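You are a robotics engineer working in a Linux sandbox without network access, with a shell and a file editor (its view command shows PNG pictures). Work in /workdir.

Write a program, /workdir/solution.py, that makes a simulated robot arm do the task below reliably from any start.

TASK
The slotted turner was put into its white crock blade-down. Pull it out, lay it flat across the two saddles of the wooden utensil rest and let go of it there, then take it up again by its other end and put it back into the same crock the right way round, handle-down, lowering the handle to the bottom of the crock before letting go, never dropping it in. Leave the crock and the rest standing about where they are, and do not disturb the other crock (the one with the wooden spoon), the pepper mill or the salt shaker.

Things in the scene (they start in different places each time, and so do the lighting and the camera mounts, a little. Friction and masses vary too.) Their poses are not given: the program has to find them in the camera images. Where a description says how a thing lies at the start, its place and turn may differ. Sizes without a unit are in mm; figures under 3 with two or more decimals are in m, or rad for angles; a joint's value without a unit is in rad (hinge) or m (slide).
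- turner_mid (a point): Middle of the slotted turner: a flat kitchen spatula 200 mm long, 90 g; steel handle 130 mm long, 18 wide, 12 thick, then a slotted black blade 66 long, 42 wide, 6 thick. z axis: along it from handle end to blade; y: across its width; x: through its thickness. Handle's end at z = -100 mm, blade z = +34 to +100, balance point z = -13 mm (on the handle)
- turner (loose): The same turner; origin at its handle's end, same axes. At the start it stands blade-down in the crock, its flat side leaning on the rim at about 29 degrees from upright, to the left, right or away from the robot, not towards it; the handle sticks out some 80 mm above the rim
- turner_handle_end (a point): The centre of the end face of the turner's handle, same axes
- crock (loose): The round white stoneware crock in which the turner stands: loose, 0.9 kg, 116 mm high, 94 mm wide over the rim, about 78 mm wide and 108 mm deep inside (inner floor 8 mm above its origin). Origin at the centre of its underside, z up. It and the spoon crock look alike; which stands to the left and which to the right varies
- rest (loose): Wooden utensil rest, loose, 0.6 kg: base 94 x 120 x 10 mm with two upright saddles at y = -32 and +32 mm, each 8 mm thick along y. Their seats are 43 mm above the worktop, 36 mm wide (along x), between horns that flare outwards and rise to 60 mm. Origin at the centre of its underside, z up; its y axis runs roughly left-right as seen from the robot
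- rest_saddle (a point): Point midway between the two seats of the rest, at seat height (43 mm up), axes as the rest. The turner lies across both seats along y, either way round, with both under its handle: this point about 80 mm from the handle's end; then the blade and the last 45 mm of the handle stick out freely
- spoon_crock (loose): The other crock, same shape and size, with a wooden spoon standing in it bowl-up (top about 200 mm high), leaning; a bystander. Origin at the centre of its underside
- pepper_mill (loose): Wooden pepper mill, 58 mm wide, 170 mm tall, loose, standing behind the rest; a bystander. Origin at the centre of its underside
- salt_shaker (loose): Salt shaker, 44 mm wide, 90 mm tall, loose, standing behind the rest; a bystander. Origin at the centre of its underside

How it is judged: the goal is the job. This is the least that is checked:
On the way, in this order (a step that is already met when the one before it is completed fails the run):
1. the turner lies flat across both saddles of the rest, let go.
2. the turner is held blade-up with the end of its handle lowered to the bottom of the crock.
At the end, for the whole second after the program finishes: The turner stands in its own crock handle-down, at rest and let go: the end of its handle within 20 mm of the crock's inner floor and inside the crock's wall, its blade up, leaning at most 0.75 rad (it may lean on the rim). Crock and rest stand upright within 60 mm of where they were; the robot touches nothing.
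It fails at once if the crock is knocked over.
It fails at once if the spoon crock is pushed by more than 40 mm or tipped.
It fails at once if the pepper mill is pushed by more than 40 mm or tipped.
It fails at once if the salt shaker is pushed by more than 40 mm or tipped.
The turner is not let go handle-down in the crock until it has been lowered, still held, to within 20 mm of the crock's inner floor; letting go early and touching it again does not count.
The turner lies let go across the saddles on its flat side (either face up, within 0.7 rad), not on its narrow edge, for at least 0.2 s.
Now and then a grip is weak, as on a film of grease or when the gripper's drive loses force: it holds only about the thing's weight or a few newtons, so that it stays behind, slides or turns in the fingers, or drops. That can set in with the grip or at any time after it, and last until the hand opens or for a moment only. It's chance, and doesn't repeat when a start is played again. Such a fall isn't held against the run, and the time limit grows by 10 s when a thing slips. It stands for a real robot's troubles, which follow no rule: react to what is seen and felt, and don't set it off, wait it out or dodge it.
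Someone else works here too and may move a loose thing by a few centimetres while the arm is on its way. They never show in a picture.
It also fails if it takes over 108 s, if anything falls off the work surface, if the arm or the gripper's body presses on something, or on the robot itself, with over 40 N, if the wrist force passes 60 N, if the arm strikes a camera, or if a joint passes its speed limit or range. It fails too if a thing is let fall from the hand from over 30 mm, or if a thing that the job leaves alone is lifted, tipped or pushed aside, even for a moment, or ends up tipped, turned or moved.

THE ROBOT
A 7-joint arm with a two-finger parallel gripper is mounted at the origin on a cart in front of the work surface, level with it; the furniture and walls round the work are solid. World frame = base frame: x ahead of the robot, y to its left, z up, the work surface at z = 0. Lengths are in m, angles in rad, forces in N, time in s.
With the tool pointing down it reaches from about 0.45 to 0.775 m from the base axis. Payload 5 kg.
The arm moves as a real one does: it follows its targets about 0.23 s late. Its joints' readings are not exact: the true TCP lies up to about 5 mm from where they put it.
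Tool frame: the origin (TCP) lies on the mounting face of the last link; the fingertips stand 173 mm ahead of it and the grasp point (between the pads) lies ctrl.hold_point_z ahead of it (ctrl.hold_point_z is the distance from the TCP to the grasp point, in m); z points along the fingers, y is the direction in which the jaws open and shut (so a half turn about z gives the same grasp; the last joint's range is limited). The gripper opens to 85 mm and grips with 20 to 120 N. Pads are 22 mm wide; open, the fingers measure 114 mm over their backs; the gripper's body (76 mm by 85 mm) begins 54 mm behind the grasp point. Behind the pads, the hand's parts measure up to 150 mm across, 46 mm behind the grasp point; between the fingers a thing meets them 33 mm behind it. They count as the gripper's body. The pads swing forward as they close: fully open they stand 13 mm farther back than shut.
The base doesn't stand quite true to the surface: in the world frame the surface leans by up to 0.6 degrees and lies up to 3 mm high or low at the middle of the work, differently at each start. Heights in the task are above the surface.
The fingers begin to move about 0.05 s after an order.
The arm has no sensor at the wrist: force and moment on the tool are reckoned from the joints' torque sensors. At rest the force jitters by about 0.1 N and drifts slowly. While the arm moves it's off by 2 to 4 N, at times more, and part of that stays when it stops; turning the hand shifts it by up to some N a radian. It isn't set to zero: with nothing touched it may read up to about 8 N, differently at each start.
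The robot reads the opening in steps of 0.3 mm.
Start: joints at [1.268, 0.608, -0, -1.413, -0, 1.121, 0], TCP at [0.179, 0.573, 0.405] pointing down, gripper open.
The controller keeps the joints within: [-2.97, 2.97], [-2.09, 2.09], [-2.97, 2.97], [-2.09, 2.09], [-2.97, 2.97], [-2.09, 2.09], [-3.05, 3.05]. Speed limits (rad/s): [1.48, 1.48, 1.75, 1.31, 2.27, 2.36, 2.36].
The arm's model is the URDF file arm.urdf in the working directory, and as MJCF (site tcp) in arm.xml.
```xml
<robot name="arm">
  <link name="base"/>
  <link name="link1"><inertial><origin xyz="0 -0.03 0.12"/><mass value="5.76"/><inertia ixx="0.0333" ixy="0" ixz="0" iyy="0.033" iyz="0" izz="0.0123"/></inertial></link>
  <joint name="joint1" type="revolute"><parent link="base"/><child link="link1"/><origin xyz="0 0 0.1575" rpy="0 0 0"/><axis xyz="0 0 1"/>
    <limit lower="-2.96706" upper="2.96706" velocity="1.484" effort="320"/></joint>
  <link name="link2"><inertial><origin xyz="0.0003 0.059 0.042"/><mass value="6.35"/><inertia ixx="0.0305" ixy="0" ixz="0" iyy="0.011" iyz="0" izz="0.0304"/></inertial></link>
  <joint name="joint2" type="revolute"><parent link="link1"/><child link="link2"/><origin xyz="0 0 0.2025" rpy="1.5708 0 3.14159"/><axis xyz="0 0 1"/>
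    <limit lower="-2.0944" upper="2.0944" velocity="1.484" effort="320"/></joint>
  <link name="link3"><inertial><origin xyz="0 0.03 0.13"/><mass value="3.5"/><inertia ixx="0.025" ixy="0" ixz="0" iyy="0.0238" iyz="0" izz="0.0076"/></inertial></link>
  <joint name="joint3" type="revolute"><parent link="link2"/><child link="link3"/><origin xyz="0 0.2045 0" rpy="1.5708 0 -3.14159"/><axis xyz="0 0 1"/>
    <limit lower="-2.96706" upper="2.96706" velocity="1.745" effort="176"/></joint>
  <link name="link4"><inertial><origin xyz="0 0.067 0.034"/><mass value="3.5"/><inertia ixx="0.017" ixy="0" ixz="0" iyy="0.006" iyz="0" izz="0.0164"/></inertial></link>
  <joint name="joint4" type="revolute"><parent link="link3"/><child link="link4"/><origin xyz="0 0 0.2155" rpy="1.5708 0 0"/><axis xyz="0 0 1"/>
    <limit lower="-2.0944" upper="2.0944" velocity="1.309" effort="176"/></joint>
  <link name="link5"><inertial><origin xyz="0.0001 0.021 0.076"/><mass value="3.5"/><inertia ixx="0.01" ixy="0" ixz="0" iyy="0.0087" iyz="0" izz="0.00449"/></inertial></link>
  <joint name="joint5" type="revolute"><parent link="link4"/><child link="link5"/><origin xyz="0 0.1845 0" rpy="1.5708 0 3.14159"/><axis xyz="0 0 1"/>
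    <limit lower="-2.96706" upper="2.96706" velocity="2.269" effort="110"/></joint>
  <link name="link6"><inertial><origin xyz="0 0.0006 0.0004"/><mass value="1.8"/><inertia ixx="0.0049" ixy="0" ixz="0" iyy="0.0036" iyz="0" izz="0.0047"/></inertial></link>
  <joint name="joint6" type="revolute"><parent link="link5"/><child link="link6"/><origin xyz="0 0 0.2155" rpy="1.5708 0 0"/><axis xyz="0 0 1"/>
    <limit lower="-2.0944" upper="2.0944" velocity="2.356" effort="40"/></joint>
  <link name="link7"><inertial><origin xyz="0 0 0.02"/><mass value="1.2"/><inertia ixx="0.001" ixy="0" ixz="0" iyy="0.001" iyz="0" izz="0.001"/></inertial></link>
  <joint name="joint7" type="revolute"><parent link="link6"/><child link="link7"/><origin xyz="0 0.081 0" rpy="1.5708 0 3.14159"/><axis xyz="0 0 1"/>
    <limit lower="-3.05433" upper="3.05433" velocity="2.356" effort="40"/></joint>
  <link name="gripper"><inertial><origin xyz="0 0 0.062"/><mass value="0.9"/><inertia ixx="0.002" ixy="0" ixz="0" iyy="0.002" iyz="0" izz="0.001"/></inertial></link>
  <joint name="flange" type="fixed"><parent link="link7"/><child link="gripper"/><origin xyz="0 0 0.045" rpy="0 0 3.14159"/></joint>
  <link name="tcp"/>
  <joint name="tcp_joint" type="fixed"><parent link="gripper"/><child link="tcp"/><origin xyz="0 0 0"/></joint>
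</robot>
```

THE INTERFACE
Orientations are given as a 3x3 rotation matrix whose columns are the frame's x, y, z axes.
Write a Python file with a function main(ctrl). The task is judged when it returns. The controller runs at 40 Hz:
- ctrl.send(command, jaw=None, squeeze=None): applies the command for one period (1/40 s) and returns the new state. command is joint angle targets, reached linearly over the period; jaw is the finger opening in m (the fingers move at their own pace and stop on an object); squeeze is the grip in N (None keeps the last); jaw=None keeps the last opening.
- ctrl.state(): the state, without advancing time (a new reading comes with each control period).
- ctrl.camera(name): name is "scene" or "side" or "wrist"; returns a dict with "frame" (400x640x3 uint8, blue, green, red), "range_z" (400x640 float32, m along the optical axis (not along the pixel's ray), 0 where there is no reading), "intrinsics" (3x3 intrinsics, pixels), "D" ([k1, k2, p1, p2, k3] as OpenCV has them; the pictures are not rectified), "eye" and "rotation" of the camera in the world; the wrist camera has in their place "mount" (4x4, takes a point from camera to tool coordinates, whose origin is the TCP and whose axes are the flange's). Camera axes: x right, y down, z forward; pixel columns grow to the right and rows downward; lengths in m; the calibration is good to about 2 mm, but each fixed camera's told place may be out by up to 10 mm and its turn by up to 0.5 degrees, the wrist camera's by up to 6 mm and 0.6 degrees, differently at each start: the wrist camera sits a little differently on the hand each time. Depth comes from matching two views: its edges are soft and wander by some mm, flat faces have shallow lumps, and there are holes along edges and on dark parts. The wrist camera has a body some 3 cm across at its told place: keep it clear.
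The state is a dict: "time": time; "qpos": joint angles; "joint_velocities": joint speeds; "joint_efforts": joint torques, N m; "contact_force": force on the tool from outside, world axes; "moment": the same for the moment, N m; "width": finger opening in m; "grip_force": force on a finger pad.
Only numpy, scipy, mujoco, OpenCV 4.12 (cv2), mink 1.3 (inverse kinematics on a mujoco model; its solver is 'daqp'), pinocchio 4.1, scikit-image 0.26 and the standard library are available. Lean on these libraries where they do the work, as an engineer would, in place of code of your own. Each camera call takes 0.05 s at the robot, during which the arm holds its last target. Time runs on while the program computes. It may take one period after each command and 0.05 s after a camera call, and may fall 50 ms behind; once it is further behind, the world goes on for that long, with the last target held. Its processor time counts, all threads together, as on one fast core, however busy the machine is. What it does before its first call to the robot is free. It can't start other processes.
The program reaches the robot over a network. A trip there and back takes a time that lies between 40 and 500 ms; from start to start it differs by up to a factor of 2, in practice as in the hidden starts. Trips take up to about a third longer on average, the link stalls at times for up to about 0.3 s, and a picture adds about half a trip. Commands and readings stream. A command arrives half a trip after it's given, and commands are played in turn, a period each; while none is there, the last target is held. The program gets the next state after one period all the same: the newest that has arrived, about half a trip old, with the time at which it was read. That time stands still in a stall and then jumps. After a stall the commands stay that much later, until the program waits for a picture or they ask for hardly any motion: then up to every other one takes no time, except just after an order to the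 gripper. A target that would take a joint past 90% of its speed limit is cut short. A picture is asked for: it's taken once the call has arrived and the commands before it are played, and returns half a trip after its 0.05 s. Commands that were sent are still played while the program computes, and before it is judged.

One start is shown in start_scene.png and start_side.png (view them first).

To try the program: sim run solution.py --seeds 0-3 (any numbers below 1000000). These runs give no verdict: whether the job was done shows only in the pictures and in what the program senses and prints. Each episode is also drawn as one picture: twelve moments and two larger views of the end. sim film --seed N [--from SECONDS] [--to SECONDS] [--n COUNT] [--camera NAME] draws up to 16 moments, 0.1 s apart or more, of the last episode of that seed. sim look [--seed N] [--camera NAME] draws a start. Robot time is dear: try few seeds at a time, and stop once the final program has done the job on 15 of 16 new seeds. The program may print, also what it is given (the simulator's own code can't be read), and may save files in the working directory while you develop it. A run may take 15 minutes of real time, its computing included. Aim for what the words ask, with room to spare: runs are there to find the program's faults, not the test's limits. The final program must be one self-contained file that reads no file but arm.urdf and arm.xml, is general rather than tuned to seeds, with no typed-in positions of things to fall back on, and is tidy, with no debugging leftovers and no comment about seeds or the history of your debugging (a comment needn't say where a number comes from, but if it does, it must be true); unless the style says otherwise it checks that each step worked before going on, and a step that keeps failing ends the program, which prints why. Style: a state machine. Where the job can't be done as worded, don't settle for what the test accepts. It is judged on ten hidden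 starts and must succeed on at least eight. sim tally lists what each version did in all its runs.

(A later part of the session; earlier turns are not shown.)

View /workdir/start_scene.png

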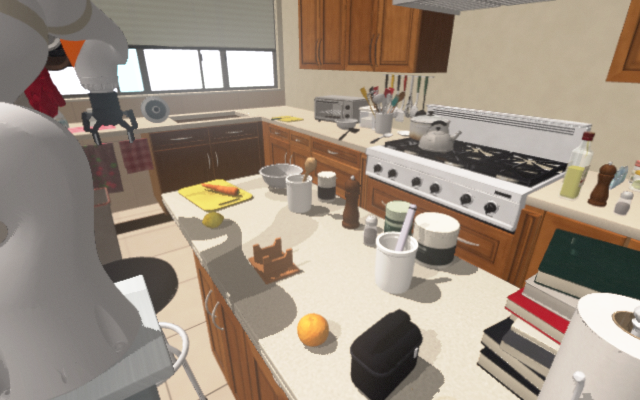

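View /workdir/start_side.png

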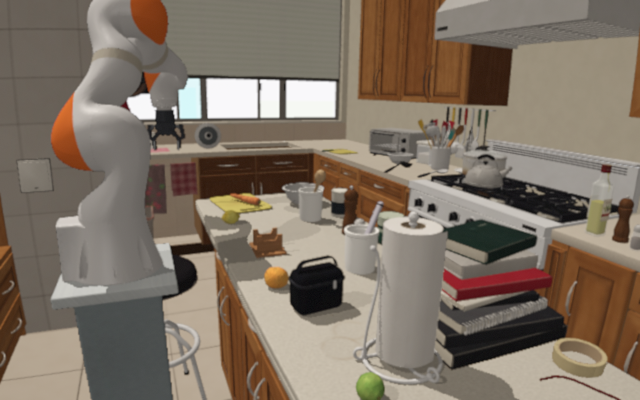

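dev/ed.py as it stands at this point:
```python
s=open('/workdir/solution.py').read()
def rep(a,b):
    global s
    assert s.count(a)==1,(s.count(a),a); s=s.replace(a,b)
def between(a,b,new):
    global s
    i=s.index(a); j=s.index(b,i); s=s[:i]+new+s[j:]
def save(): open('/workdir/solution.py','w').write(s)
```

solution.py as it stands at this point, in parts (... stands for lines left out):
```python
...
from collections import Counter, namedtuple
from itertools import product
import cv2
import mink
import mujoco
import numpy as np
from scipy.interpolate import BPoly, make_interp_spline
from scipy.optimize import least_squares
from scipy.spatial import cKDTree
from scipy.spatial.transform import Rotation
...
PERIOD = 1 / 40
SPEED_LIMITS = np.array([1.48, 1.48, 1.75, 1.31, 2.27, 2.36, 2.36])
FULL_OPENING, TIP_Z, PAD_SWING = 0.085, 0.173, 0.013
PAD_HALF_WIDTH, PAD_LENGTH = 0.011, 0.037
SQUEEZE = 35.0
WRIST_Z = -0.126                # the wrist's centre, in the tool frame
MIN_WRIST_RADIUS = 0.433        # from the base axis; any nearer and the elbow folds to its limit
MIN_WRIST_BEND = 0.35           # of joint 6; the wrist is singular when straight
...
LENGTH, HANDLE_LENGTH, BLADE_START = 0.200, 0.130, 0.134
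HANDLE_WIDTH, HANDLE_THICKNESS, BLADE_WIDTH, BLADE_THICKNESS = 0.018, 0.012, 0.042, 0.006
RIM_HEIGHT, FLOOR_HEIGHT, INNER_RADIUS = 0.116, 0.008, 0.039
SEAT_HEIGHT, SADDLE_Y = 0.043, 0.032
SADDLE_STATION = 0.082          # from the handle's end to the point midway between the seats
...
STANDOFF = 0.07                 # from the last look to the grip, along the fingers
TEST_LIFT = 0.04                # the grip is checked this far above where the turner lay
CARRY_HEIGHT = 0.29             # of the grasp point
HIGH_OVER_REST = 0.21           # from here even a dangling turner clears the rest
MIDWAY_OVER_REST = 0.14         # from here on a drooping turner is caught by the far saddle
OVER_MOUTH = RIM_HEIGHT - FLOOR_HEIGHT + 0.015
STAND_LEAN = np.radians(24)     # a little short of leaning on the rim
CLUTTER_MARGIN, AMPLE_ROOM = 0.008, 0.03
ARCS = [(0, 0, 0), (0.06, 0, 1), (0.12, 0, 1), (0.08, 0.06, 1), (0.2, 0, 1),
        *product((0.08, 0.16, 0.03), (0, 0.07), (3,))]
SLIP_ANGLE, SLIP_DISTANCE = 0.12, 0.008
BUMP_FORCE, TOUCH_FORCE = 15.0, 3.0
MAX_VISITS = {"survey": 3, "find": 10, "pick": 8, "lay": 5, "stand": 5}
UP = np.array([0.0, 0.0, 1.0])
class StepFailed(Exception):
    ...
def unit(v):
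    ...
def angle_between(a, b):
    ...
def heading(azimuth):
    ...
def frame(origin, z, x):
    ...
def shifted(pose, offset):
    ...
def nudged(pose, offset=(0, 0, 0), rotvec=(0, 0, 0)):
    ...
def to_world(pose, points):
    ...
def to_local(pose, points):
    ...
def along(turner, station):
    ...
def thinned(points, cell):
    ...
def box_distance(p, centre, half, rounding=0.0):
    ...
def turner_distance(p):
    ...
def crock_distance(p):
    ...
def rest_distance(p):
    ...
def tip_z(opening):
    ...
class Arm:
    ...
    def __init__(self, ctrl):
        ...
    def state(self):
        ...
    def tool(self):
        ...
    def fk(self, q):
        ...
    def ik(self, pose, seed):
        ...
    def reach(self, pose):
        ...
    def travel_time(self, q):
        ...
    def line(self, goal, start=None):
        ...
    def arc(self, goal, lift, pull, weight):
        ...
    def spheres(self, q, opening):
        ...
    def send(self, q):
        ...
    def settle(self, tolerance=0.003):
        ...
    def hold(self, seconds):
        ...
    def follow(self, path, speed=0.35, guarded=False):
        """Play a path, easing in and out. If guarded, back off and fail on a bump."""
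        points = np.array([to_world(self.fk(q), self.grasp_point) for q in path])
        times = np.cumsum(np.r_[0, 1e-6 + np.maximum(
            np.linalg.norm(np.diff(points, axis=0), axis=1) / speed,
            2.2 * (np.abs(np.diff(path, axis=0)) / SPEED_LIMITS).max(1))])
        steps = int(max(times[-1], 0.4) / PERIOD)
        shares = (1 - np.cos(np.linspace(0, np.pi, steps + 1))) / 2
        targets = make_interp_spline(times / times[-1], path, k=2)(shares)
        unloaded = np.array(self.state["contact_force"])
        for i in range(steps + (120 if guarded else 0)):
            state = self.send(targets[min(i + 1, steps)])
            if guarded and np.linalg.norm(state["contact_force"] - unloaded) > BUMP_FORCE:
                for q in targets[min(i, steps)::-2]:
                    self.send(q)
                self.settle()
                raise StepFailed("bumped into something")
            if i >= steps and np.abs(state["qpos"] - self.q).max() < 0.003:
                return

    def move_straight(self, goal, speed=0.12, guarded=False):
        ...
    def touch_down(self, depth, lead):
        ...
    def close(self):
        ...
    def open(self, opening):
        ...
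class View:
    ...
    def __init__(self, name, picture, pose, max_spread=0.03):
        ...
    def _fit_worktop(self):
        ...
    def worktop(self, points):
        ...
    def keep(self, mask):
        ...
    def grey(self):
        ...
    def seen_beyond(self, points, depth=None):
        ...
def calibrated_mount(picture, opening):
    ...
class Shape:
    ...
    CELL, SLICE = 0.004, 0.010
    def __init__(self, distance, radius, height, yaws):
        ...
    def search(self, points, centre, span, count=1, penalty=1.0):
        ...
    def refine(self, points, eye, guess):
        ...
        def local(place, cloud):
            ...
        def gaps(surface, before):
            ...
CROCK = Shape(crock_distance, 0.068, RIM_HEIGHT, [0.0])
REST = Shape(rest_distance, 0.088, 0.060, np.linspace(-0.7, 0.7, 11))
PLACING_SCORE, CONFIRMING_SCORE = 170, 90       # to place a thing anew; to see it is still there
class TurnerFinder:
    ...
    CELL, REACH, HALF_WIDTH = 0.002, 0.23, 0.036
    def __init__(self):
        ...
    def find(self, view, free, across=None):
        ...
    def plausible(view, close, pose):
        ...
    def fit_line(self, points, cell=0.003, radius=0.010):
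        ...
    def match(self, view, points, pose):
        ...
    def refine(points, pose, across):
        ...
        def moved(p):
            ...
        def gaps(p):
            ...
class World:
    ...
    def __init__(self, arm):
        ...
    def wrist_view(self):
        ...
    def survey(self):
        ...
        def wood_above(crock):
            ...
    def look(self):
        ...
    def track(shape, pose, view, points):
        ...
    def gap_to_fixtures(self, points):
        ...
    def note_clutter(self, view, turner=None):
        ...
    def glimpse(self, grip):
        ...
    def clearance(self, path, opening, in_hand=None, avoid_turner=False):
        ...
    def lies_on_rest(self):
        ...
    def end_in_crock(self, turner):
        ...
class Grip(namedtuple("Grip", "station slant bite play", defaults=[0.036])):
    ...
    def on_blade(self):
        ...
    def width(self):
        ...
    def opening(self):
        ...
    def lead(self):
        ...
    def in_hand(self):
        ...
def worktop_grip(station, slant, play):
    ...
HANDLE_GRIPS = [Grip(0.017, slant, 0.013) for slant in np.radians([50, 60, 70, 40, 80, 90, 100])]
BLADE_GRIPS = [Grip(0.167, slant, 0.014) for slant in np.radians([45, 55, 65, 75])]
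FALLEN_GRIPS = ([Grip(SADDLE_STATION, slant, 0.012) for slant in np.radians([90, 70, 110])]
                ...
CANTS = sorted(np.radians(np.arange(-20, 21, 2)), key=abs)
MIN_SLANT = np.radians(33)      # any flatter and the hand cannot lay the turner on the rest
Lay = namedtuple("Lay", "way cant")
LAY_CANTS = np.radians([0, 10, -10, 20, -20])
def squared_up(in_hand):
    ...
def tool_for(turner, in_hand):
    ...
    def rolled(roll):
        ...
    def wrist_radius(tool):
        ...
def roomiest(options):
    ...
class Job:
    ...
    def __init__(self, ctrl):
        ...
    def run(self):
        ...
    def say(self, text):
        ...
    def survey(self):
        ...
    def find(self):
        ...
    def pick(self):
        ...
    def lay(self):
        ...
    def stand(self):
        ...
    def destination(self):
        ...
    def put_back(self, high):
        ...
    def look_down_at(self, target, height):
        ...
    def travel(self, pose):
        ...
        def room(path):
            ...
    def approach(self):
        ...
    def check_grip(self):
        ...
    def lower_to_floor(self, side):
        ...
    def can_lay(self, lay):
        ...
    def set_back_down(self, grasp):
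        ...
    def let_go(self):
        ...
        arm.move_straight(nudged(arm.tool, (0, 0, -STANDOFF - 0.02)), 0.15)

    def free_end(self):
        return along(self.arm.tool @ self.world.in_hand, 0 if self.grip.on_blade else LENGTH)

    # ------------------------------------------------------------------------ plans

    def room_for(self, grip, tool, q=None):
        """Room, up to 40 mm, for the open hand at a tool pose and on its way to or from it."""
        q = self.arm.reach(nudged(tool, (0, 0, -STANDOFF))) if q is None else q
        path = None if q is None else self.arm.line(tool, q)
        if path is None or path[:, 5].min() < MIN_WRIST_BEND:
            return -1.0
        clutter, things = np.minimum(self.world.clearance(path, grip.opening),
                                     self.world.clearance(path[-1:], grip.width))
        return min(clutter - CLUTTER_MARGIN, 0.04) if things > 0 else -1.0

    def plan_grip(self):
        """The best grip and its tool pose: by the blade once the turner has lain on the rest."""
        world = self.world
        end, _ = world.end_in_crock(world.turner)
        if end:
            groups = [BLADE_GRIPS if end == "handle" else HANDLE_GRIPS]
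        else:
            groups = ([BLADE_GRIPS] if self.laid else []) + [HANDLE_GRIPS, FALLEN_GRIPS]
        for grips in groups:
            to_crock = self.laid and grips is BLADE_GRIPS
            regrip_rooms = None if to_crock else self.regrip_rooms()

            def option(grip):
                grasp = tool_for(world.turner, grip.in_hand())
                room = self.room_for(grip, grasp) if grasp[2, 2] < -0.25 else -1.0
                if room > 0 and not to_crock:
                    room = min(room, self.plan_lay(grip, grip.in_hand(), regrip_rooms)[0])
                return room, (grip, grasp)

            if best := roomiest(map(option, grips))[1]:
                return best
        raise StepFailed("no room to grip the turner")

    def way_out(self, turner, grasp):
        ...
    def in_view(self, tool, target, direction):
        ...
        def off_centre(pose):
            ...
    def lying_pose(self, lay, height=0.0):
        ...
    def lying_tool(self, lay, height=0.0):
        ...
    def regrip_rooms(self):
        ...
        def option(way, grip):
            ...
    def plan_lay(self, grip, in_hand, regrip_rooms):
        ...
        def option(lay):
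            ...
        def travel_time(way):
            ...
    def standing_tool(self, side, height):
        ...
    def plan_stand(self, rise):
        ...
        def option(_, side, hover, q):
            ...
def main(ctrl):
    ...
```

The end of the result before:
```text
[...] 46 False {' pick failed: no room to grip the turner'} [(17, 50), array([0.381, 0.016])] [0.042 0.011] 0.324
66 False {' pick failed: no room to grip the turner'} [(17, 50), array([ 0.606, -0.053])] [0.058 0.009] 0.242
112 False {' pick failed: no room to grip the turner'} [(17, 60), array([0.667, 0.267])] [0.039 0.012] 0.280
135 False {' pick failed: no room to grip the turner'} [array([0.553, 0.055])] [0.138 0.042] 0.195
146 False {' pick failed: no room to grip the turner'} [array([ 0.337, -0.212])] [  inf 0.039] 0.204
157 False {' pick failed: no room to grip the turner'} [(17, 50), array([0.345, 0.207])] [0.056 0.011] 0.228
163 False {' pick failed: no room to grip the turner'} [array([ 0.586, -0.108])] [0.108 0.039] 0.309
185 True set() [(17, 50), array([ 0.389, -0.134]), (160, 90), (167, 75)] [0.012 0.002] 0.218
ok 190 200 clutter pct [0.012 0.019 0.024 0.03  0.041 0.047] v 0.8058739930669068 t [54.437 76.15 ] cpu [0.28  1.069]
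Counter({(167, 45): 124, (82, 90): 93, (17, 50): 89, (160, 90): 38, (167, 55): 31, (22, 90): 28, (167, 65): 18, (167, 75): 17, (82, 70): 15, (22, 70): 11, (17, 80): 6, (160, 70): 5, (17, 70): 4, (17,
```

```bash
cd /workdir; python - <<'E'
import sys; sys.path.insert(0,'dev')
from ed import *
between("    def room_for(","    def plan_grip",'''    def room_for(self, grip, tool, q=None):
        """Room, up to 40 mm, for the hand at a tool pose, on the way to it and straight above it.

        The way starts from the joints `q`, or else from standing off along the fingers."""
        arm, world = self.arm, self.world
        q = arm.reach(nudged(tool, (0, 0, -STANDOFF))) if q is None else q
        way_in = None if q is None else arm.line(tool, q)
        if way_in is None or way_in[:, 5].min() < MIN_WRIST_BEND:
            return -1.0
        way_up = arm.line(shifted(tool, MIDWAY_OVER_REST * UP), way_in[-1])
        if way_up is None:
            return -1.0
        clutter, things = np.minimum(world.clearance(way_in, grip.opening),
                                     world.clearance(way_up, grip.width))
        return min(clutter - CLUTTER_MARGIN, 0.04) if things > 0 else -1.0

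''')
between("        steps = int(max(times[-1], 0.4)","        unloaded = np.array(",'''        spline = make_interp_spline(times / times[-1], path, k=2)

        def eased(steps):
            return spline((1 - np.cos(np.linspace(0, np.pi, steps + 1))) / 2)

        steps = int(max(times[-1], 0.4) / PERIOD)
        peak = (np.abs(np.diff(eased(steps), axis=0)) / PERIOD / SPEED_LIMITS).max()
        steps = int(steps * max(1, peak / 0.78))
        targets = eased(steps)
''')
save()
E
timeout 400 python dev/mock.py 0 600;  timeout 300 python dev/mock.py 0 200 drop | tail -2| cut -c1-200; cat solution.py; awk 'length>100{print FILENAME": "FNR": "length}' solution.py
```

```text
30 False {' pick failed: no room to grip the turner'} [] [  inf 0.183] 0.188
242 True set() [(17, 80), (167, 45)] [0.009 0.014] 0.196
294 False {' pick failed: no room to grip the turner'} [] [  inf 0.182] 0.198
299 False {' pick failed: no room to grip the turner'} [] [  inf 0.182] 0.218
529 True set() [(17, 50), (167, 75)] [0.011 0.011] 0.209
544 False {' pick failed: no room to grip the turner'} [] [0.142 0.182] 0.203
588 False {' pick failed: no room to grip the turner'} [] [  inf 0.182] 0.223
ok 595 600 clutter pct [0.009 0.025 0.033 0.039 0.042 0.048] v 1.02810281779145 t [43.175 48.275] cpu [0.211 2.156]
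Counter({(17, 50): 504, (167, 45): 316, (167, 55): 102, (167, 75): 93, (167, 65): 84, (17, 80): 26, (17, 70): 26, (17, 60): 26, (17, 90): 8, (17, 100): 4, (17, 40): 1})
ok 190 200 clutter pct [0.012 0.019 0.024 0.031 0.041 0.047] v 0.8058739930669068 t [54.437 75.9  ] cpu [0.423 1.874]
Counter({(167, 45): 124, (82, 90): 93, (17, 50): 88, (160, 90): 38, (167, 55): 31, (22, 90): 28, (167, 65): 18, (167, 75): 17, (82, 70): 15, (22, 70): 10, (17, 80): 7, (160, 70): 6, (17, 70): 4, (17, 
"""Turn the slotted turner round in its crock, by way of the utensil rest.

The jaws always close across the turner's width, with the hand slanted over its upper face and
the wrist camera on the side where the turner sticks out. The camera thus sees the turner in the
hand together with the place it is going to, and every step is checked before the next begins.

States:  survey -> pick -> lay -> find -> pick -> stand -> find -> done
After a slip or a fall, `find` looks for the turner and carries on from wherever it lies.
Poses are 4x4 matrices in the base frame; lengths are in m, angles in rad, forces in N.
"""
from collections import Counter, namedtuple
from itertools import product

import cv2
import mink
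import mujoco
import numpy as np
from scipy.interpolate import BPoly, make_interp_spline
from scipy.optimize import least_squares
from scipy.spatial import cKDTree
from scipy.spatial.transform import Rotation

cv2.setNumThreads(1)

# Robot
PERIOD = 1 / 40
SPEED_LIMITS = np.array([1.48, 1.48, 1.75, 1.31, 2.27, 2.36, 2.36])
FULL_OPENING, TIP_Z, PAD_SWING = 0.085, 0.173, 0.013
PAD_HALF_WIDTH, PAD_LENGTH = 0.011, 0.037
SQUEEZE = 35.0
WRIST_Z = -0.126                # the wrist's centre, in the tool frame
MIN_WRIST_RADIUS = 0.433        # from the base axis; any nearer and the elbow folds to its limit
MIN_WRIST_BEND = 0.35           # of joint 6; the wrist is singular when straight

# Things
LENGTH, HANDLE_LENGTH, BLADE_START = 0.200, 0.130, 0.134
HANDLE_WIDTH, HANDLE_THICKNESS, BLADE_WIDTH, BLADE_THICKNESS = 0.018, 0.012, 0.042, 0.006
RIM_HEIGHT, FLOOR_HEIGHT, INNER_RADIUS = 0.116, 0.008, 0.039
SEAT_HEIGHT, SADDLE_Y = 0.043, 0.032
SADDLE_STATION = 0.082          # from the handle's end to the point midway between the seats

# Motion
STANDOFF = 0.07                 # from the last look to the grip, along the fingers
TEST_LIFT = 0.04                # the grip is checked this far above where the turner lay
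CARRY_HEIGHT = 0.29             # of the grasp point
HIGH_OVER_REST = 0.21           # from here even a dangling turner clears the rest
MIDWAY_OVER_REST = 0.14         # from here on a drooping turner is caught by the far saddle
OVER_MOUTH = RIM_HEIGHT - FLOOR_HEIGHT + 0.015
STAND_LEAN = np.radians(24)     # a little short of leaning on the rim
CLUTTER_MARGIN, AMPLE_ROOM = 0.008, 0.03
ARCS = [(0, 0, 0), (0.06, 0, 1), (0.12, 0, 1), (0.08, 0.06, 1), (0.2, 0, 1),
        *product((0.08, 0.16, 0.03), (0, 0.07), (3,))]
SLIP_ANGLE, SLIP_DISTANCE = 0.12, 0.008
BUMP_FORCE, TOUCH_FORCE = 15.0, 3.0
MAX_VISITS = {"survey": 3, "find": 10, "pick": 8, "lay": 5, "stand": 5}

UP = np.array([0.0, 0.0, 1.0])


class StepFailed(Exception):
    """A step did not work; the message says why."""


# ---------------------------------------------------------------------------- geometry

def unit(v):
    return v / np.linalg.norm(v)


def angle_between(a, b):
    return np.arccos(np.clip(a @ b, -1, 1))


def heading(azimuth):
    return np.array([np.cos(azimuth), np.sin(azimuth), 0.0])


def frame(origin, z, x):
    """Pose with the given z axis and with its x axis as near as can be to `x`."""
    y = unit(np.cross(z, x))
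    pose = np.eye(4)
    pose[:3] = np.column_stack([np.cross(y, z), y, z, origin])
    return pose


def shifted(pose, offset):
    moved = pose.copy()
    moved[:3, 3] += offset
    return moved


def nudged(pose, offset=(0, 0, 0), rotvec=(0, 0, 0)):
    """The pose moved and turned in its own axes."""
    step = np.eye(4)
    step[:3, :3] = Rotation.from_rotvec(rotvec).as_matrix()
    step[:3, 3] = offset
    return pose @ step


def to_world(pose, points):
    return points @ pose[:3, :3].T + pose[:3, 3]


def to_local(pose, points):
    return (points - pose[:3, 3]) @ pose[:3, :3]


def along(turner, station):
    """The point on the turner's axis at this distance from the handle's end."""
    return turner[:3, 3] + station * turner[:3, 2]


def thinned(points, cell):
    """One point for each cube of the given size."""
    keys = np.floor(points / cell).astype(np.int64) @ np.array([1 << 40, 1 << 20, 1])
    return points[np.unique(keys, return_index=True)[1]]


# Signed distances from points, given in a thing's own frame, to its surface.

def box_distance(p, centre, half, rounding=0.0):
    q = np.abs(p - centre) - half + rounding
    return np.linalg.norm(np.maximum(q, 0), axis=-1) + np.minimum(q.max(-1), 0) - rounding


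def turner_distance(p):
    handle = box_distance(p, (0, 0, HANDLE_LENGTH / 2),
                          np.array([HANDLE_THICKNESS, HANDLE_WIDTH, HANDLE_LENGTH]) / 2, 0.004)
    blade = box_distance(p, (0, 0, (BLADE_START + LENGTH) / 2),
                         np.array([BLADE_THICKNESS, BLADE_WIDTH, LENGTH - BLADE_START]) / 2)
    return np.minimum(handle, blade)


def crock_distance(p):
    r, z = np.hypot(p[..., 0], p[..., 1]), p[..., 2]
    wall = box_distance(np.stack([r - 0.02 * z, z], -1), (0.0415, 0), (0.003, RIM_HEIGHT))
    floor = box_distance(np.stack([r, z], -1), (0, -0.05), (0.044, 0.05 + FLOOR_HEIGHT))
    return np.minimum(wall, floor)


def rest_distance(p):
    x, y, z = np.abs(p[..., 0]), np.abs(p[..., 1]), p[..., 2]
    base = box_distance(p, (0, 0, -0.05), (0.047, 0.060, 0.060))
    plate = box_distance(np.stack([x, y, z], -1), (0, SADDLE_Y, 0), (0.037, 0.004, 0.060))
    notch = np.maximum(SEAT_HEIGHT - z, 0.92 * (x - 0.018) - 0.38 * (z - SEAT_HEIGHT))
    return np.minimum(base, np.maximum(plate, -notch))


def tip_z(opening):
    """Distance from the TCP to the fingertips, which draw back as the hand opens."""
    return TIP_Z - PAD_SWING * (opening / FULL_OPENING) ** 3


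# ---------------------------------------------------------------------------- the arm

class Arm:
    """Kinematics, and the streaming of joint paths. A path is an array of joint vectors."""

    def __init__(self, ctrl):
        self.ctrl = ctrl
        self.model = mujoco.MjModel.from_xml_path("arm.xml")
        self.config = mink.Configuration(self.model)
        self.tool_task = mink.FrameTask("tcp", "site", 1.0, 0.3, lm_damping=0.5)
        self.elbow_task = mink.PostureTask(self.model, cost=[0, 0, 0.002, 0, 0, 0, 0])
        self.elbow_task.set_target(np.zeros(7))
        self.limits = [mink.ConfigurationLimit(self.model, min_distance_from_limits=0.035)]
        self.grasp_point = np.array([0.0, 0.0, ctrl.hold_point_z])
        self.q = np.array(ctrl.state()["qpos"])
        self.opening = FULL_OPENING

    @property
    def state(self):
        return self.ctrl.state()

    @property
    def tool(self):
        return self.fk(self.q)

    def fk(self, q):
        self.config.update(q)
        return self.config.get_transform_frame_to_world("tcp", "site").as_matrix()

    def ik(self, pose, seed):
        """Joints for a tool pose, near the seed; None if it is out of reach."""
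        self.config.update(seed)
        self.tool_task.set_target(mink.SE3.from_matrix(pose))
        for _ in range(30):
            step = mink.solve_ik(self.config, [self.tool_task, self.elbow_task], 1.0, "daqp",
                                 damping=1e-7, limits=self.limits)
            self.config.integrate_inplace(step / max(1.0, np.abs(step).max() / 0.4), 1.0)
            if np.abs(step).max() < 5e-4:
                break
        error = self.tool_task.compute_error(self.config)
        reached = np.linalg.norm(error[:3]) < 5e-4 and np.linalg.norm(error[3:]) < 5e-3
        return self.config.q if reached else None

    def reach(self, pose):
        """The elbow-up joints for a tool pose that are quickest to get to, or None."""
        azimuth = np.arctan2(pose[1, 3], pose[0, 3])
        twist = (azimuth - np.arctan2(pose[1, 0], pose[0, 0]) + np.pi) % (2 * np.pi) - np.pi
        twists = [twist] if abs(twist) < 2.6 else [twist, -twist]
        found = [self.ik(pose, np.array([azimuth, 0.6, 0, -1.5, 0, 1.0, np.clip(t, -2.9, 2.9)]))
                 for t in twists]
        return min((q for q in found if q is not None), key=self.travel_time, default=None)

    def travel_time(self, q):
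        return np.max(np.abs(q - self.q) / SPEED_LIMITS)

    def line(self, goal, start=None):
        """Path that takes the grasp point straight to a tool pose, or None."""
        path = [self.q if start is None else start]
        first = nudged(self.fk(path[0]), self.grasp_point)
        offset = to_local(first, to_world(goal, self.grasp_point))
        turn = Rotation.from_matrix(first[:3, :3].T @ goal[:3, :3]).as_rotvec()
        count = 2 + int(max(np.linalg.norm(offset) / 0.025, np.linalg.norm(turn) / 0.12))
        for share in np.linspace(0, 1, count + 1)[1:]:
            pose = nudged(nudged(first, share * offset, share * turn), -self.grasp_point)
            q = self.ik(pose, path[-1])
            if q is None or np.abs(q - path[-1]).max() > 0.5:
                return None
            path.append(q)
        return np.array(path)

    def arc(self, goal, lift, pull, weight):
        """Smooth path to the goal joints, or None. It is drawn towards poses `lift` above its ends
        and `pull` nearer to the base, the more closely the greater the `weight`."""
        corners = [self.q, goal]
        if weight:
            vias = []
            for q in corners:
                pose = self.fk(q)
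                vias.append(self.ik(shifted(pose, lift * UP - pull * unit(pose[:3, 3] * (1, 1, 0))), q))
            if any(q is None for q in vias):
                return None
            corners[1:1] = np.repeat(vias, weight, axis=0)
        return BPoly(np.array(corners)[:, None], [0, 1])(np.linspace(0, 1, 21 + 8 * weight))

    def spheres(self, q, opening):
        """The tool pose, and the centres and radii of spheres that cover hand and forearm."""
        tool = self.fk(q)
        half, tip = opening / 2, tip_z(opening)
        hand = [(x, side * (half + 0.004), tip - back, 0.004) for x, side, back
                in product((-0.008, 0, 0.008), (-1, 1), (0.004, 0.015, 0.026))]
        hand += [(0, side * (half + 0.007), tip - back, 0.010)
                 for side, back in product((-1, 1), (0.022, 0.038))]
        hand += [(0, y, 0.100, 0.022) for y in (-0.053, -0.028, 0, 0.028, 0.053)]
        hand += [(0, 0, 0.060, 0.048), (0, 0, 0.015, 0.050), (0.064, -0.010, 0.030, 0.025),
                 (0, 0, -0.045, 0.058), (0, 0, WRIST_Z, 0.090)]
        hand = np.array(hand)
        elbow, wrist = (self.config.data.body(name).xpos for name in ("link4", "link6"))
        forearm = np.linspace(wrist, elbow, 6)[1:]
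        return (tool, np.vstack([to_world(tool, hand[:, :3]), forearm]),
                np.r_[hand[:, 3], np.full(len(forearm), 0.085)])

    def send(self, q):
        self.q = np.array(q)
        return self.ctrl.send(self.q, jaw=self.opening, squeeze=SQUEEZE)

    def settle(self, tolerance=0.003):
        """Hold the target until the readings show that the arm has got there."""
        for _ in range(120):
            if np.abs(self.send(self.q)["qpos"] - self.q).max() < tolerance:
                return

    def hold(self, seconds):
        """Hold the target for this long by the robot's clock; the states read meanwhile."""
        states = [self.send(self.q)]
        while states[-1]["time"] < states[0]["time"] + seconds:
            states.append(self.send(self.q))
        return states

    def follow(self, path, speed=0.35, guarded=False):
        """Play a path, easing in and out. If guarded, back off and fail on a bump."""
        points = np.array([to_world(self.fk(q), self.grasp_point) for q in path])
        times = np.cumsum(np.r_[0, 1e-6 + np.maximum(
            np.linalg.norm(np.diff(points, axis=0), axis=1) / speed,
            2.2 * (np.abs(np.diff(path, axis=0)) / SPEED_LIMITS).max(1))])
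        spline = make_interp_spline(times / times[-1], path, k=2)

        def eased(steps):
            return spline((1 - np.cos(np.linspace(0, np.pi, steps + 1))) / 2)

        steps = int(max(times[-1], 0.4) / PERIOD)
        peak = (np.abs(np.diff(eased(steps), axis=0)) / PERIOD / SPEED_LIMITS).max()
        steps = int(steps * max(1, peak / 0.78))
        targets = eased(steps)
        unloaded = np.array(self.state["contact_force"])
        for i in range(steps + (120 if guarded else 0)):
            state = self.send(targets[min(i + 1, steps)])
            if guarded and np.linalg.norm(state["contact_force"] - unloaded) > BUMP_FORCE:
                for q in targets[min(i, steps)::-2]:
                    self.send(q)
                self.settle()
                raise StepFailed("bumped into something")
            if i >= steps and np.abs(state["qpos"] - self.q).max() < 0.003:
                return

    def move_straight(self, goal, speed=0.12, guarded=False):
        path = self.line(goal)
        if path is None:
            raise StepFailed("no straight way to the next pose")
        self.follow(path, speed, guarded)

    def touch_down(self, depth, lead):
        """Creep down by up to `depth` and stop at first contact; whether contact was felt.

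        The target runs only `lead` ahead of the last reported height, so a slow or stalled link
        does not make the contact any harder."""
        start, top = self.q, self.tool[2, 3]
        end = self.ik(shifted(self.tool, -depth * UP), start)
        if end is None:
            raise StepFailed("cannot reach any lower")
        unloaded = np.mean([s["contact_force"][2] for s in self.hold(0.15)])
        state, sunk, periods_at_depth = self.state, 0.0, 0
        while periods_at_depth < 24:
            slack = top - self.fk(state["qpos"])[2, 3] + lead - sunk
            sunk = min(depth, sunk + np.clip(slack, 0.0004 * PERIOD, 0.012 * PERIOD))
            periods_at_depth += sunk == depth
            state = self.send(start + sunk / depth * (end - start))
            if state["contact_force"][2] - unloaded > TOUCH_FORCE:
                self.send(state["qpos"])
                self.hold(0.4)
< truncated lines 334-999 >
...3] + SEAT_HEIGHT * UP, world.rest[:3, 1])
        self.travel(high)
        self.check_grip()
        if not self.can_lay(lay):
            return self.put_back(high)
        arm.move_straight(self.lying_tool(lay, MIDWAY_OVER_REST), 0.2)
        self.check_grip()
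        if not self.can_lay(lay):
            return self.put_back(high)
        for _ in range(3):
            arm.move_straight(self.lying_tool(lay, TEST_LIFT), 0.15)
            expected, held = world.rest, world.in_hand
            droop = self.check_grip()
            if droop > 0.6:
                return self.put_back(high)
            if droop > SLIP_ANGLE:
                world.in_hand = held        # it leans on the rest and levels as the hand sinks
            if world.rest_seen and np.linalg.norm((world.rest - expected)[:3, 3]) < 0.012:
                break
        else:
            raise StepFailed("the rest is not seen in one place twice running")
        low_edge = HANDLE_WIDTH / 2 * abs(arm.tool[2, 1])
        arm.move_straight(self.lying_tool(lay, 0.004 + low_edge), 0.04, droop <= SLIP_ANGLE)
        # Held between the saddles, the turner cannot give by tilting: the contact is stiffer.
        arm.touch_down(0.007 + low_edge, 0.0008 if self.grip.station == SADDLE_STATION else 0.0013)
        self.let_go()
        return "find"

    def stand(self):
        """Lower the turner's free end to the floor of the crock and let go."""
        arm, world = self.arm, self.world
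        for rise in (0.0, 0.0, 0.07, 0.07):
            side, hover = self.plan_stand(rise)
            self.travel(hover)
            if self.check_grip() < 0.15 and world.crock_seen:
                break
        else:
            raise StepFailed("the crock is not seen, or the turner keeps swinging")
        for _ in range(3):
            mouth = self.standing_tool(side, OVER_MOUTH)
            arm.move_straight(mouth, 0.1)
            self.check_grip()
            if np.hypot(*to_local(world.crock, self.free_end())[:2]) < 0.015:
                break
        else:
            raise StepFailed("cannot bring the turner's end over the crock")
        try:
            self.lower_to_floor(side)
        except StepFailed:
            if world.in_hand is not None:
                arm.move_straight(mouth, 0.08)
            raise
        self.lowered = self.grip.on_blade
        self.let_go()
        return "find"

    # ------------------------------------------------------------------------ steps

    def destination(self):
        return "stand" if self.laid and self.grip in BLADE_GRIPS else "lay"

    def put_back(self, high):
        """Rise to the height of the given tool pose, to take the turner back for a new grip."""
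        self.say("the turner hangs too steeply to be laid: back into the crock with it")
        self.arm.move_straight(shifted(self.arm.tool, (high - self.arm.tool)[2, 3] * UP))
        return "stand"

    def look_down_at(self, target, height):
        """Look at a point from above; the turner's pose if it is in view."""
        outward = unit(target * (1, 1, 0))
        view_offset = 0.14 * (height - target[2]) - self.world.mount[0, 3]
        distance = np.clip(target @ outward + view_offset, 0.42, 0.70)
        self.arm.opening = FULL_OPENING
        self.travel(frame(distance * outward + height * UP, -UP, outward))
        return self.world.look()

    def travel(self, pose):
        """Go to a tool pose by the lowest arc that keeps well clear of everything."""
        arm, world = self.arm, self.world
        goal = arm.reach(pose)
        if goal is None:
            raise StepFailed("the next pose is out of reach")
        opening = max(arm.opening, arm.state["width"])

        def room(path):
            clutter, things = world.clearance(path, opening, world.in_hand, world.in_hand is None)
            return min(clutter - CLUTTER_MARGIN, things)

        wanted = min(AMPLE_ROOM, 0.9 * room([arm.q, goal]))
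        best_room, best = -np.inf, None
        for shape in ARCS:
            path = arm.arc(goal, *shape)
            if path is not None and (found := room(path[1:])) > best_room:
                best_room, best = found, path
            if best_room >= wanted:
                break
        if best_room < min(0, room([arm.q])):
            raise StepFailed("no free way to the next pose")
        arm.follow(best)

    def approach(self):
        """Stand off from the turner until a look from there confirms the grip and tool pose."""
        arm, world = self.arm, self.world
        for _ in range(4):
            grip, grasp = self.plan_grip()
            arm.opening = grip.opening
            self.travel(nudged(grasp, (0, 0, -STANDOFF)))
            expected = world.turner
            if world.look() is None:
                world.turner = expected
                raise StepFailed("lost sight of the turner")
            update = tool_for(world.turner, grip.in_hand())
            if (np.linalg.norm(to_world(update - grasp, arm.grasp_point)) < 0.015
                    and self.room_for(grip, update, arm.q) > 0):
                return grip, update
        raise StepFailed("the turner is not seen in one place twice running")

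    def check_grip(self):
        """Look at the turner in the hand; the angle by which it has turned since the last look."""
        arm, world = self.arm, self.world
        turner = world.look()
        if arm.state["width"] < BLADE_THICKNESS / 2 or (
                turner is None and max(s["grip_force"] for s in arm.hold(0.3)) < 0.1):
            world.turner, world.in_hand = None, None
            self.let_go()
            raise StepFailed("the turner fell out of the fingers")
        before = world.in_hand
        world.in_hand = (world.glimpse(self.grip) if turner is None
                         else squared_up(np.linalg.inv(arm.tool) @ turner))
        turn = angle_between(before[:3, 2], world.in_hand[:3, 2])
        slide = abs(to_local(world.in_hand, arm.grasp_point)[2]
                    - to_local(before, arm.grasp_point)[2])
        if turn > SLIP_ANGLE or slide > SLIP_DISTANCE:
            self.slipped = True
            self.say(f"slip: turned {np.degrees(turn):.0f} degrees, slid {1000 * slide:.0f} mm")
        return turn

    def lower_to_floor(self, side):
        """From the crock's mouth down until the turner's end is felt, or seen, on the floor."""
        arm, world = self.arm, self.world
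        margin = 0.012 if self.slipped else 0.004
        arm.move_straight(self.standing_tool(side, margin + 0.01), 0.07, guarded=True)
        self.check_grip()
        if world.end_in_crock(arm.tool @ world.in_hand)[0] is None:
            raise StepFailed("the turner's end missed the crock's mouth")
        arm.move_straight(self.standing_tool(side, margin), 0.03, guarded=True)
        felt = arm.touch_down(margin + 0.007, 0.002)
        self.check_grip()
        end, height = world.end_in_crock(arm.tool @ world.in_hand)
        if end is None or height > (0.014 if felt else 0.008):
            raise StepFailed("the turner's end did not get to the floor of the crock")

    def can_lay(self, lay):
        """Whether the turner, as it now sits in the fingers, can still be laid flat."""
        if not self.slipped:
            return True
        x, _, z = self.grip.lead * self.world.in_hand[:3, 2]
        return np.arctan2(x, z) > MIN_SLANT and self.room_for(self.grip, self.lying_tool(lay)) > 0

    def set_back_down(self, grasp):
        """Undo the test lift and let go; in the crock, only until the end is back on the floor."""
        arm, world = self.arm, self.world
        end, height = world.end_in_crock(arm.tool @ world.in_hand)
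        way_back = (grasp - arm.tool)[:3, 3]
        room = height if end else -way_back[2]
        share = np.clip((room - 0.005) / -way_back[2], 0, 1)
        arm.move_straight(shifted(arm.tool, share * way_back), 0.03)
        self.let_go()

    def let_go(self):
        arm, world = self.arm, self.world
        arm.open(self.grip.opening)
        if world.in_hand is not None:
            world.turner, world.in_hand = arm.tool @ world.in_hand, None
        arm.move_straight(nudged(arm.tool, (0, 0, -STANDOFF - 0.02)), 0.15)

    def free_end(self):
        return along(self.arm.tool @ self.world.in_hand, 0 if self.grip.on_blade else LENGTH)

    # ------------------------------------------------------------------------ plans

    def room_for(self, grip, tool, q=None):
        """Room, up to 40 mm, for the hand at a tool pose, on the way to it and straight above it.

        The way starts from the joints `q`, or else from standing off along the fingers."""
        arm, world = self.arm, self.world
        q = arm.reach(nudged(tool, (0, 0, -STANDOFF))) if q is None else q
        way_in = None if q is None else arm.line(tool, q)
        if way_in is None or way_in[:, 5].min() < MIN_WRIST_BEND:
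            return -1.0
        way_up = arm.line(shifted(tool, MIDWAY_OVER_REST * UP), way_in[-1])
        if way_up is None:
            return -1.0
        clutter, things = np.minimum(world.clearance(way_in, grip.opening),
                                     world.clearance(way_up, grip.width))
        return min(clutter - CLUTTER_MARGIN, 0.04) if things > 0 else -1.0

    def plan_grip(self):
        """The best grip and its tool pose: by the blade once the turner has lain on the rest."""
        world = self.world
        end, _ = world.end_in_crock(world.turner)
        if end:
            groups = [BLADE_GRIPS if end == "handle" else HANDLE_GRIPS]
        else:
            groups = ([BLADE_GRIPS] if self.laid else []) + [HANDLE_GRIPS, FALLEN_GRIPS]
        for grips in groups:
            to_crock = self.laid and grips is BLADE_GRIPS
            regrip_rooms = None if to_crock else self.regrip_rooms()

            def option(grip):
                grasp = tool_for(world.turner, grip.in_hand())
                room = self.room_for(grip, grasp) if grasp[2, 2] < -0.25 else -1.0
                if room > 0 and not to_crock:
                    room = min(room, self.plan_lay(grip, grip.in_hand(), regrip_rooms)[0])
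                return room, (grip, grasp)

            if best := roomiest(map(option, grips))[1]:
                return best
        raise StepFailed("no room to grip the turner")

    def way_out(self, turner, grasp):
        """The move that takes the turner clear: straight up, or out through the crock's mouth."""
        rise = CARRY_HEIGHT - to_world(grasp, self.arm.grasp_point)[2]
        end, _ = self.world.end_in_crock(turner)
        if end is None:
            return rise * UP
        mouth = self.world.crock[:3, 3] + (RIM_HEIGHT + 0.035) * UP
        return mouth - along(turner, 0 if end == "handle" else LENGTH)

    def in_view(self, tool, target, direction):
        """The tool pose shifted just enough that the camera sees the target above the fingers."""
        def off_centre(pose):
            _, y, z = to_local(pose @ self.world.mount, target)
            return max(0.0, abs(np.arctan2(y, z) + 0.22) - 0.1)

        steps = sorted(np.linspace(-0.12, 0.12, 17), key=abs)
        return min((shifted(tool, step * direction) for step in steps), key=off_centre)

    def lying_pose(self, lay, height=0.0):
        """The turner's pose across the saddles, or this high above them."""
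        rest = self.world.rest
        axis = lay.way * rest[:3, 1]
        saddle = rest[:3, 3] + (SEAT_HEIGHT + HANDLE_THICKNESS / 2 + height) * UP
        return nudged(frame(saddle - SADDLE_STATION * axis, axis, UP), rotvec=(0, 0, lay.cant))

    def lying_tool(self, lay, height=0.0):
        return tool_for(self.lying_pose(lay, height), self.world.in_hand)

    def regrip_rooms(self):
        """For each way round, the room there would be to take the laid turner by its blade."""
        def option(way, grip):
            tool = tool_for(self.lying_pose(Lay(way, 0)), grip.in_hand())
            # The thin blade is best gripped square, so a canted hand counts as less room.
            return self.room_for(grip, tool) * (1 - 2.5 * abs(tool[2, 1])), grip

        return {way: roomiest(option(way, grip) for grip in BLADE_GRIPS)[0] for way in (1, -1)}

    def plan_lay(self, grip, in_hand, regrip_rooms):
        """The room to lay the turner and take it up again, and the lay that gives it."""
        def option(lay):
            room = self.room_for(grip, tool_for(self.lying_pose(lay), in_hand))
            return min(room, regrip_rooms[lay.way]), lay

        def travel_time(way):
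            q = self.arm.reach(tool_for(self.lying_pose(Lay(way, 0), MIDWAY_OVER_REST), in_hand))
            return np.inf if q is None else self.arm.travel_time(q)

        ways = sorted(regrip_rooms, key=travel_time)
        return roomiest(option(Lay(way, cant)) for cant, way in product(LAY_CANTS, ways))

    def standing_tool(self, side, height):
        """The tool pose that leans the turner towards `side`, its end this far above the floor.

        The end enters at the middle of the mouth and reaches the floor near the far wall.
        A turner that has slipped may be hanging loose, so it enters upright."""
        world = self.world
        inside = np.clip(1 - height / OVER_MOUTH, 0, 1)
        end = world.crock[:3, 3] - 0.021 * inside * side + (FLOOR_HEIGHT + 0.003 + height) * UP
        up = np.sin(STAND_LEAN) * side + np.cos(STAND_LEAN) * UP
        turner = frame(end, up, side) if self.grip.on_blade else frame(end + LENGTH * up, -up, side)
        tool = tool_for(turner, world.in_hand)
        if self.slipped:
            upright = Rotation.from_rotvec((1 - inside) * STAND_LEAN * np.cross(side, UP))
            tool[:3, 3] = end + upright.apply(tool[:3, 3] - end)
            tool[:3, :3] = upright.as_matrix() @ tool[:3, :3]
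        return tool

    def plan_stand(self, rise):
        """The side to lean the turner to, and a tool pose near the mouth that has it in view."""
        arm, world = self.arm, self.world
        options = []
        for azimuth in np.arange(0, 2 * np.pi, np.pi / 6):
            side = heading(azimuth)
            hover = self.in_view(self.standing_tool(side, OVER_MOUTH + 0.015 + rise),
                                 world.crock[:3, 3] + RIM_HEIGHT * UP, side)
            q = arm.reach(hover)
            if q is not None and abs(q[6]) < 2.8:       # the last joint has range to spare
                options.append((arm.travel_time(q), side, hover, q))

        def option(_, side, hover, q):
            final = self.standing_tool(side, 0)
            return (min(self.room_for(self.grip, final, q), self.room_for(self.grip, final)),
                    (side, hover))

        _, best = roomiest(option(*o) for o in sorted(options, key=lambda o: o[0]))
        if best is None:
            raise StepFailed("no room to stand the turner in the crock")
        return best


def main(ctrl):
    Job(ctrl).run()
solution.py: 232: 104
solution.py: 479: 102
```

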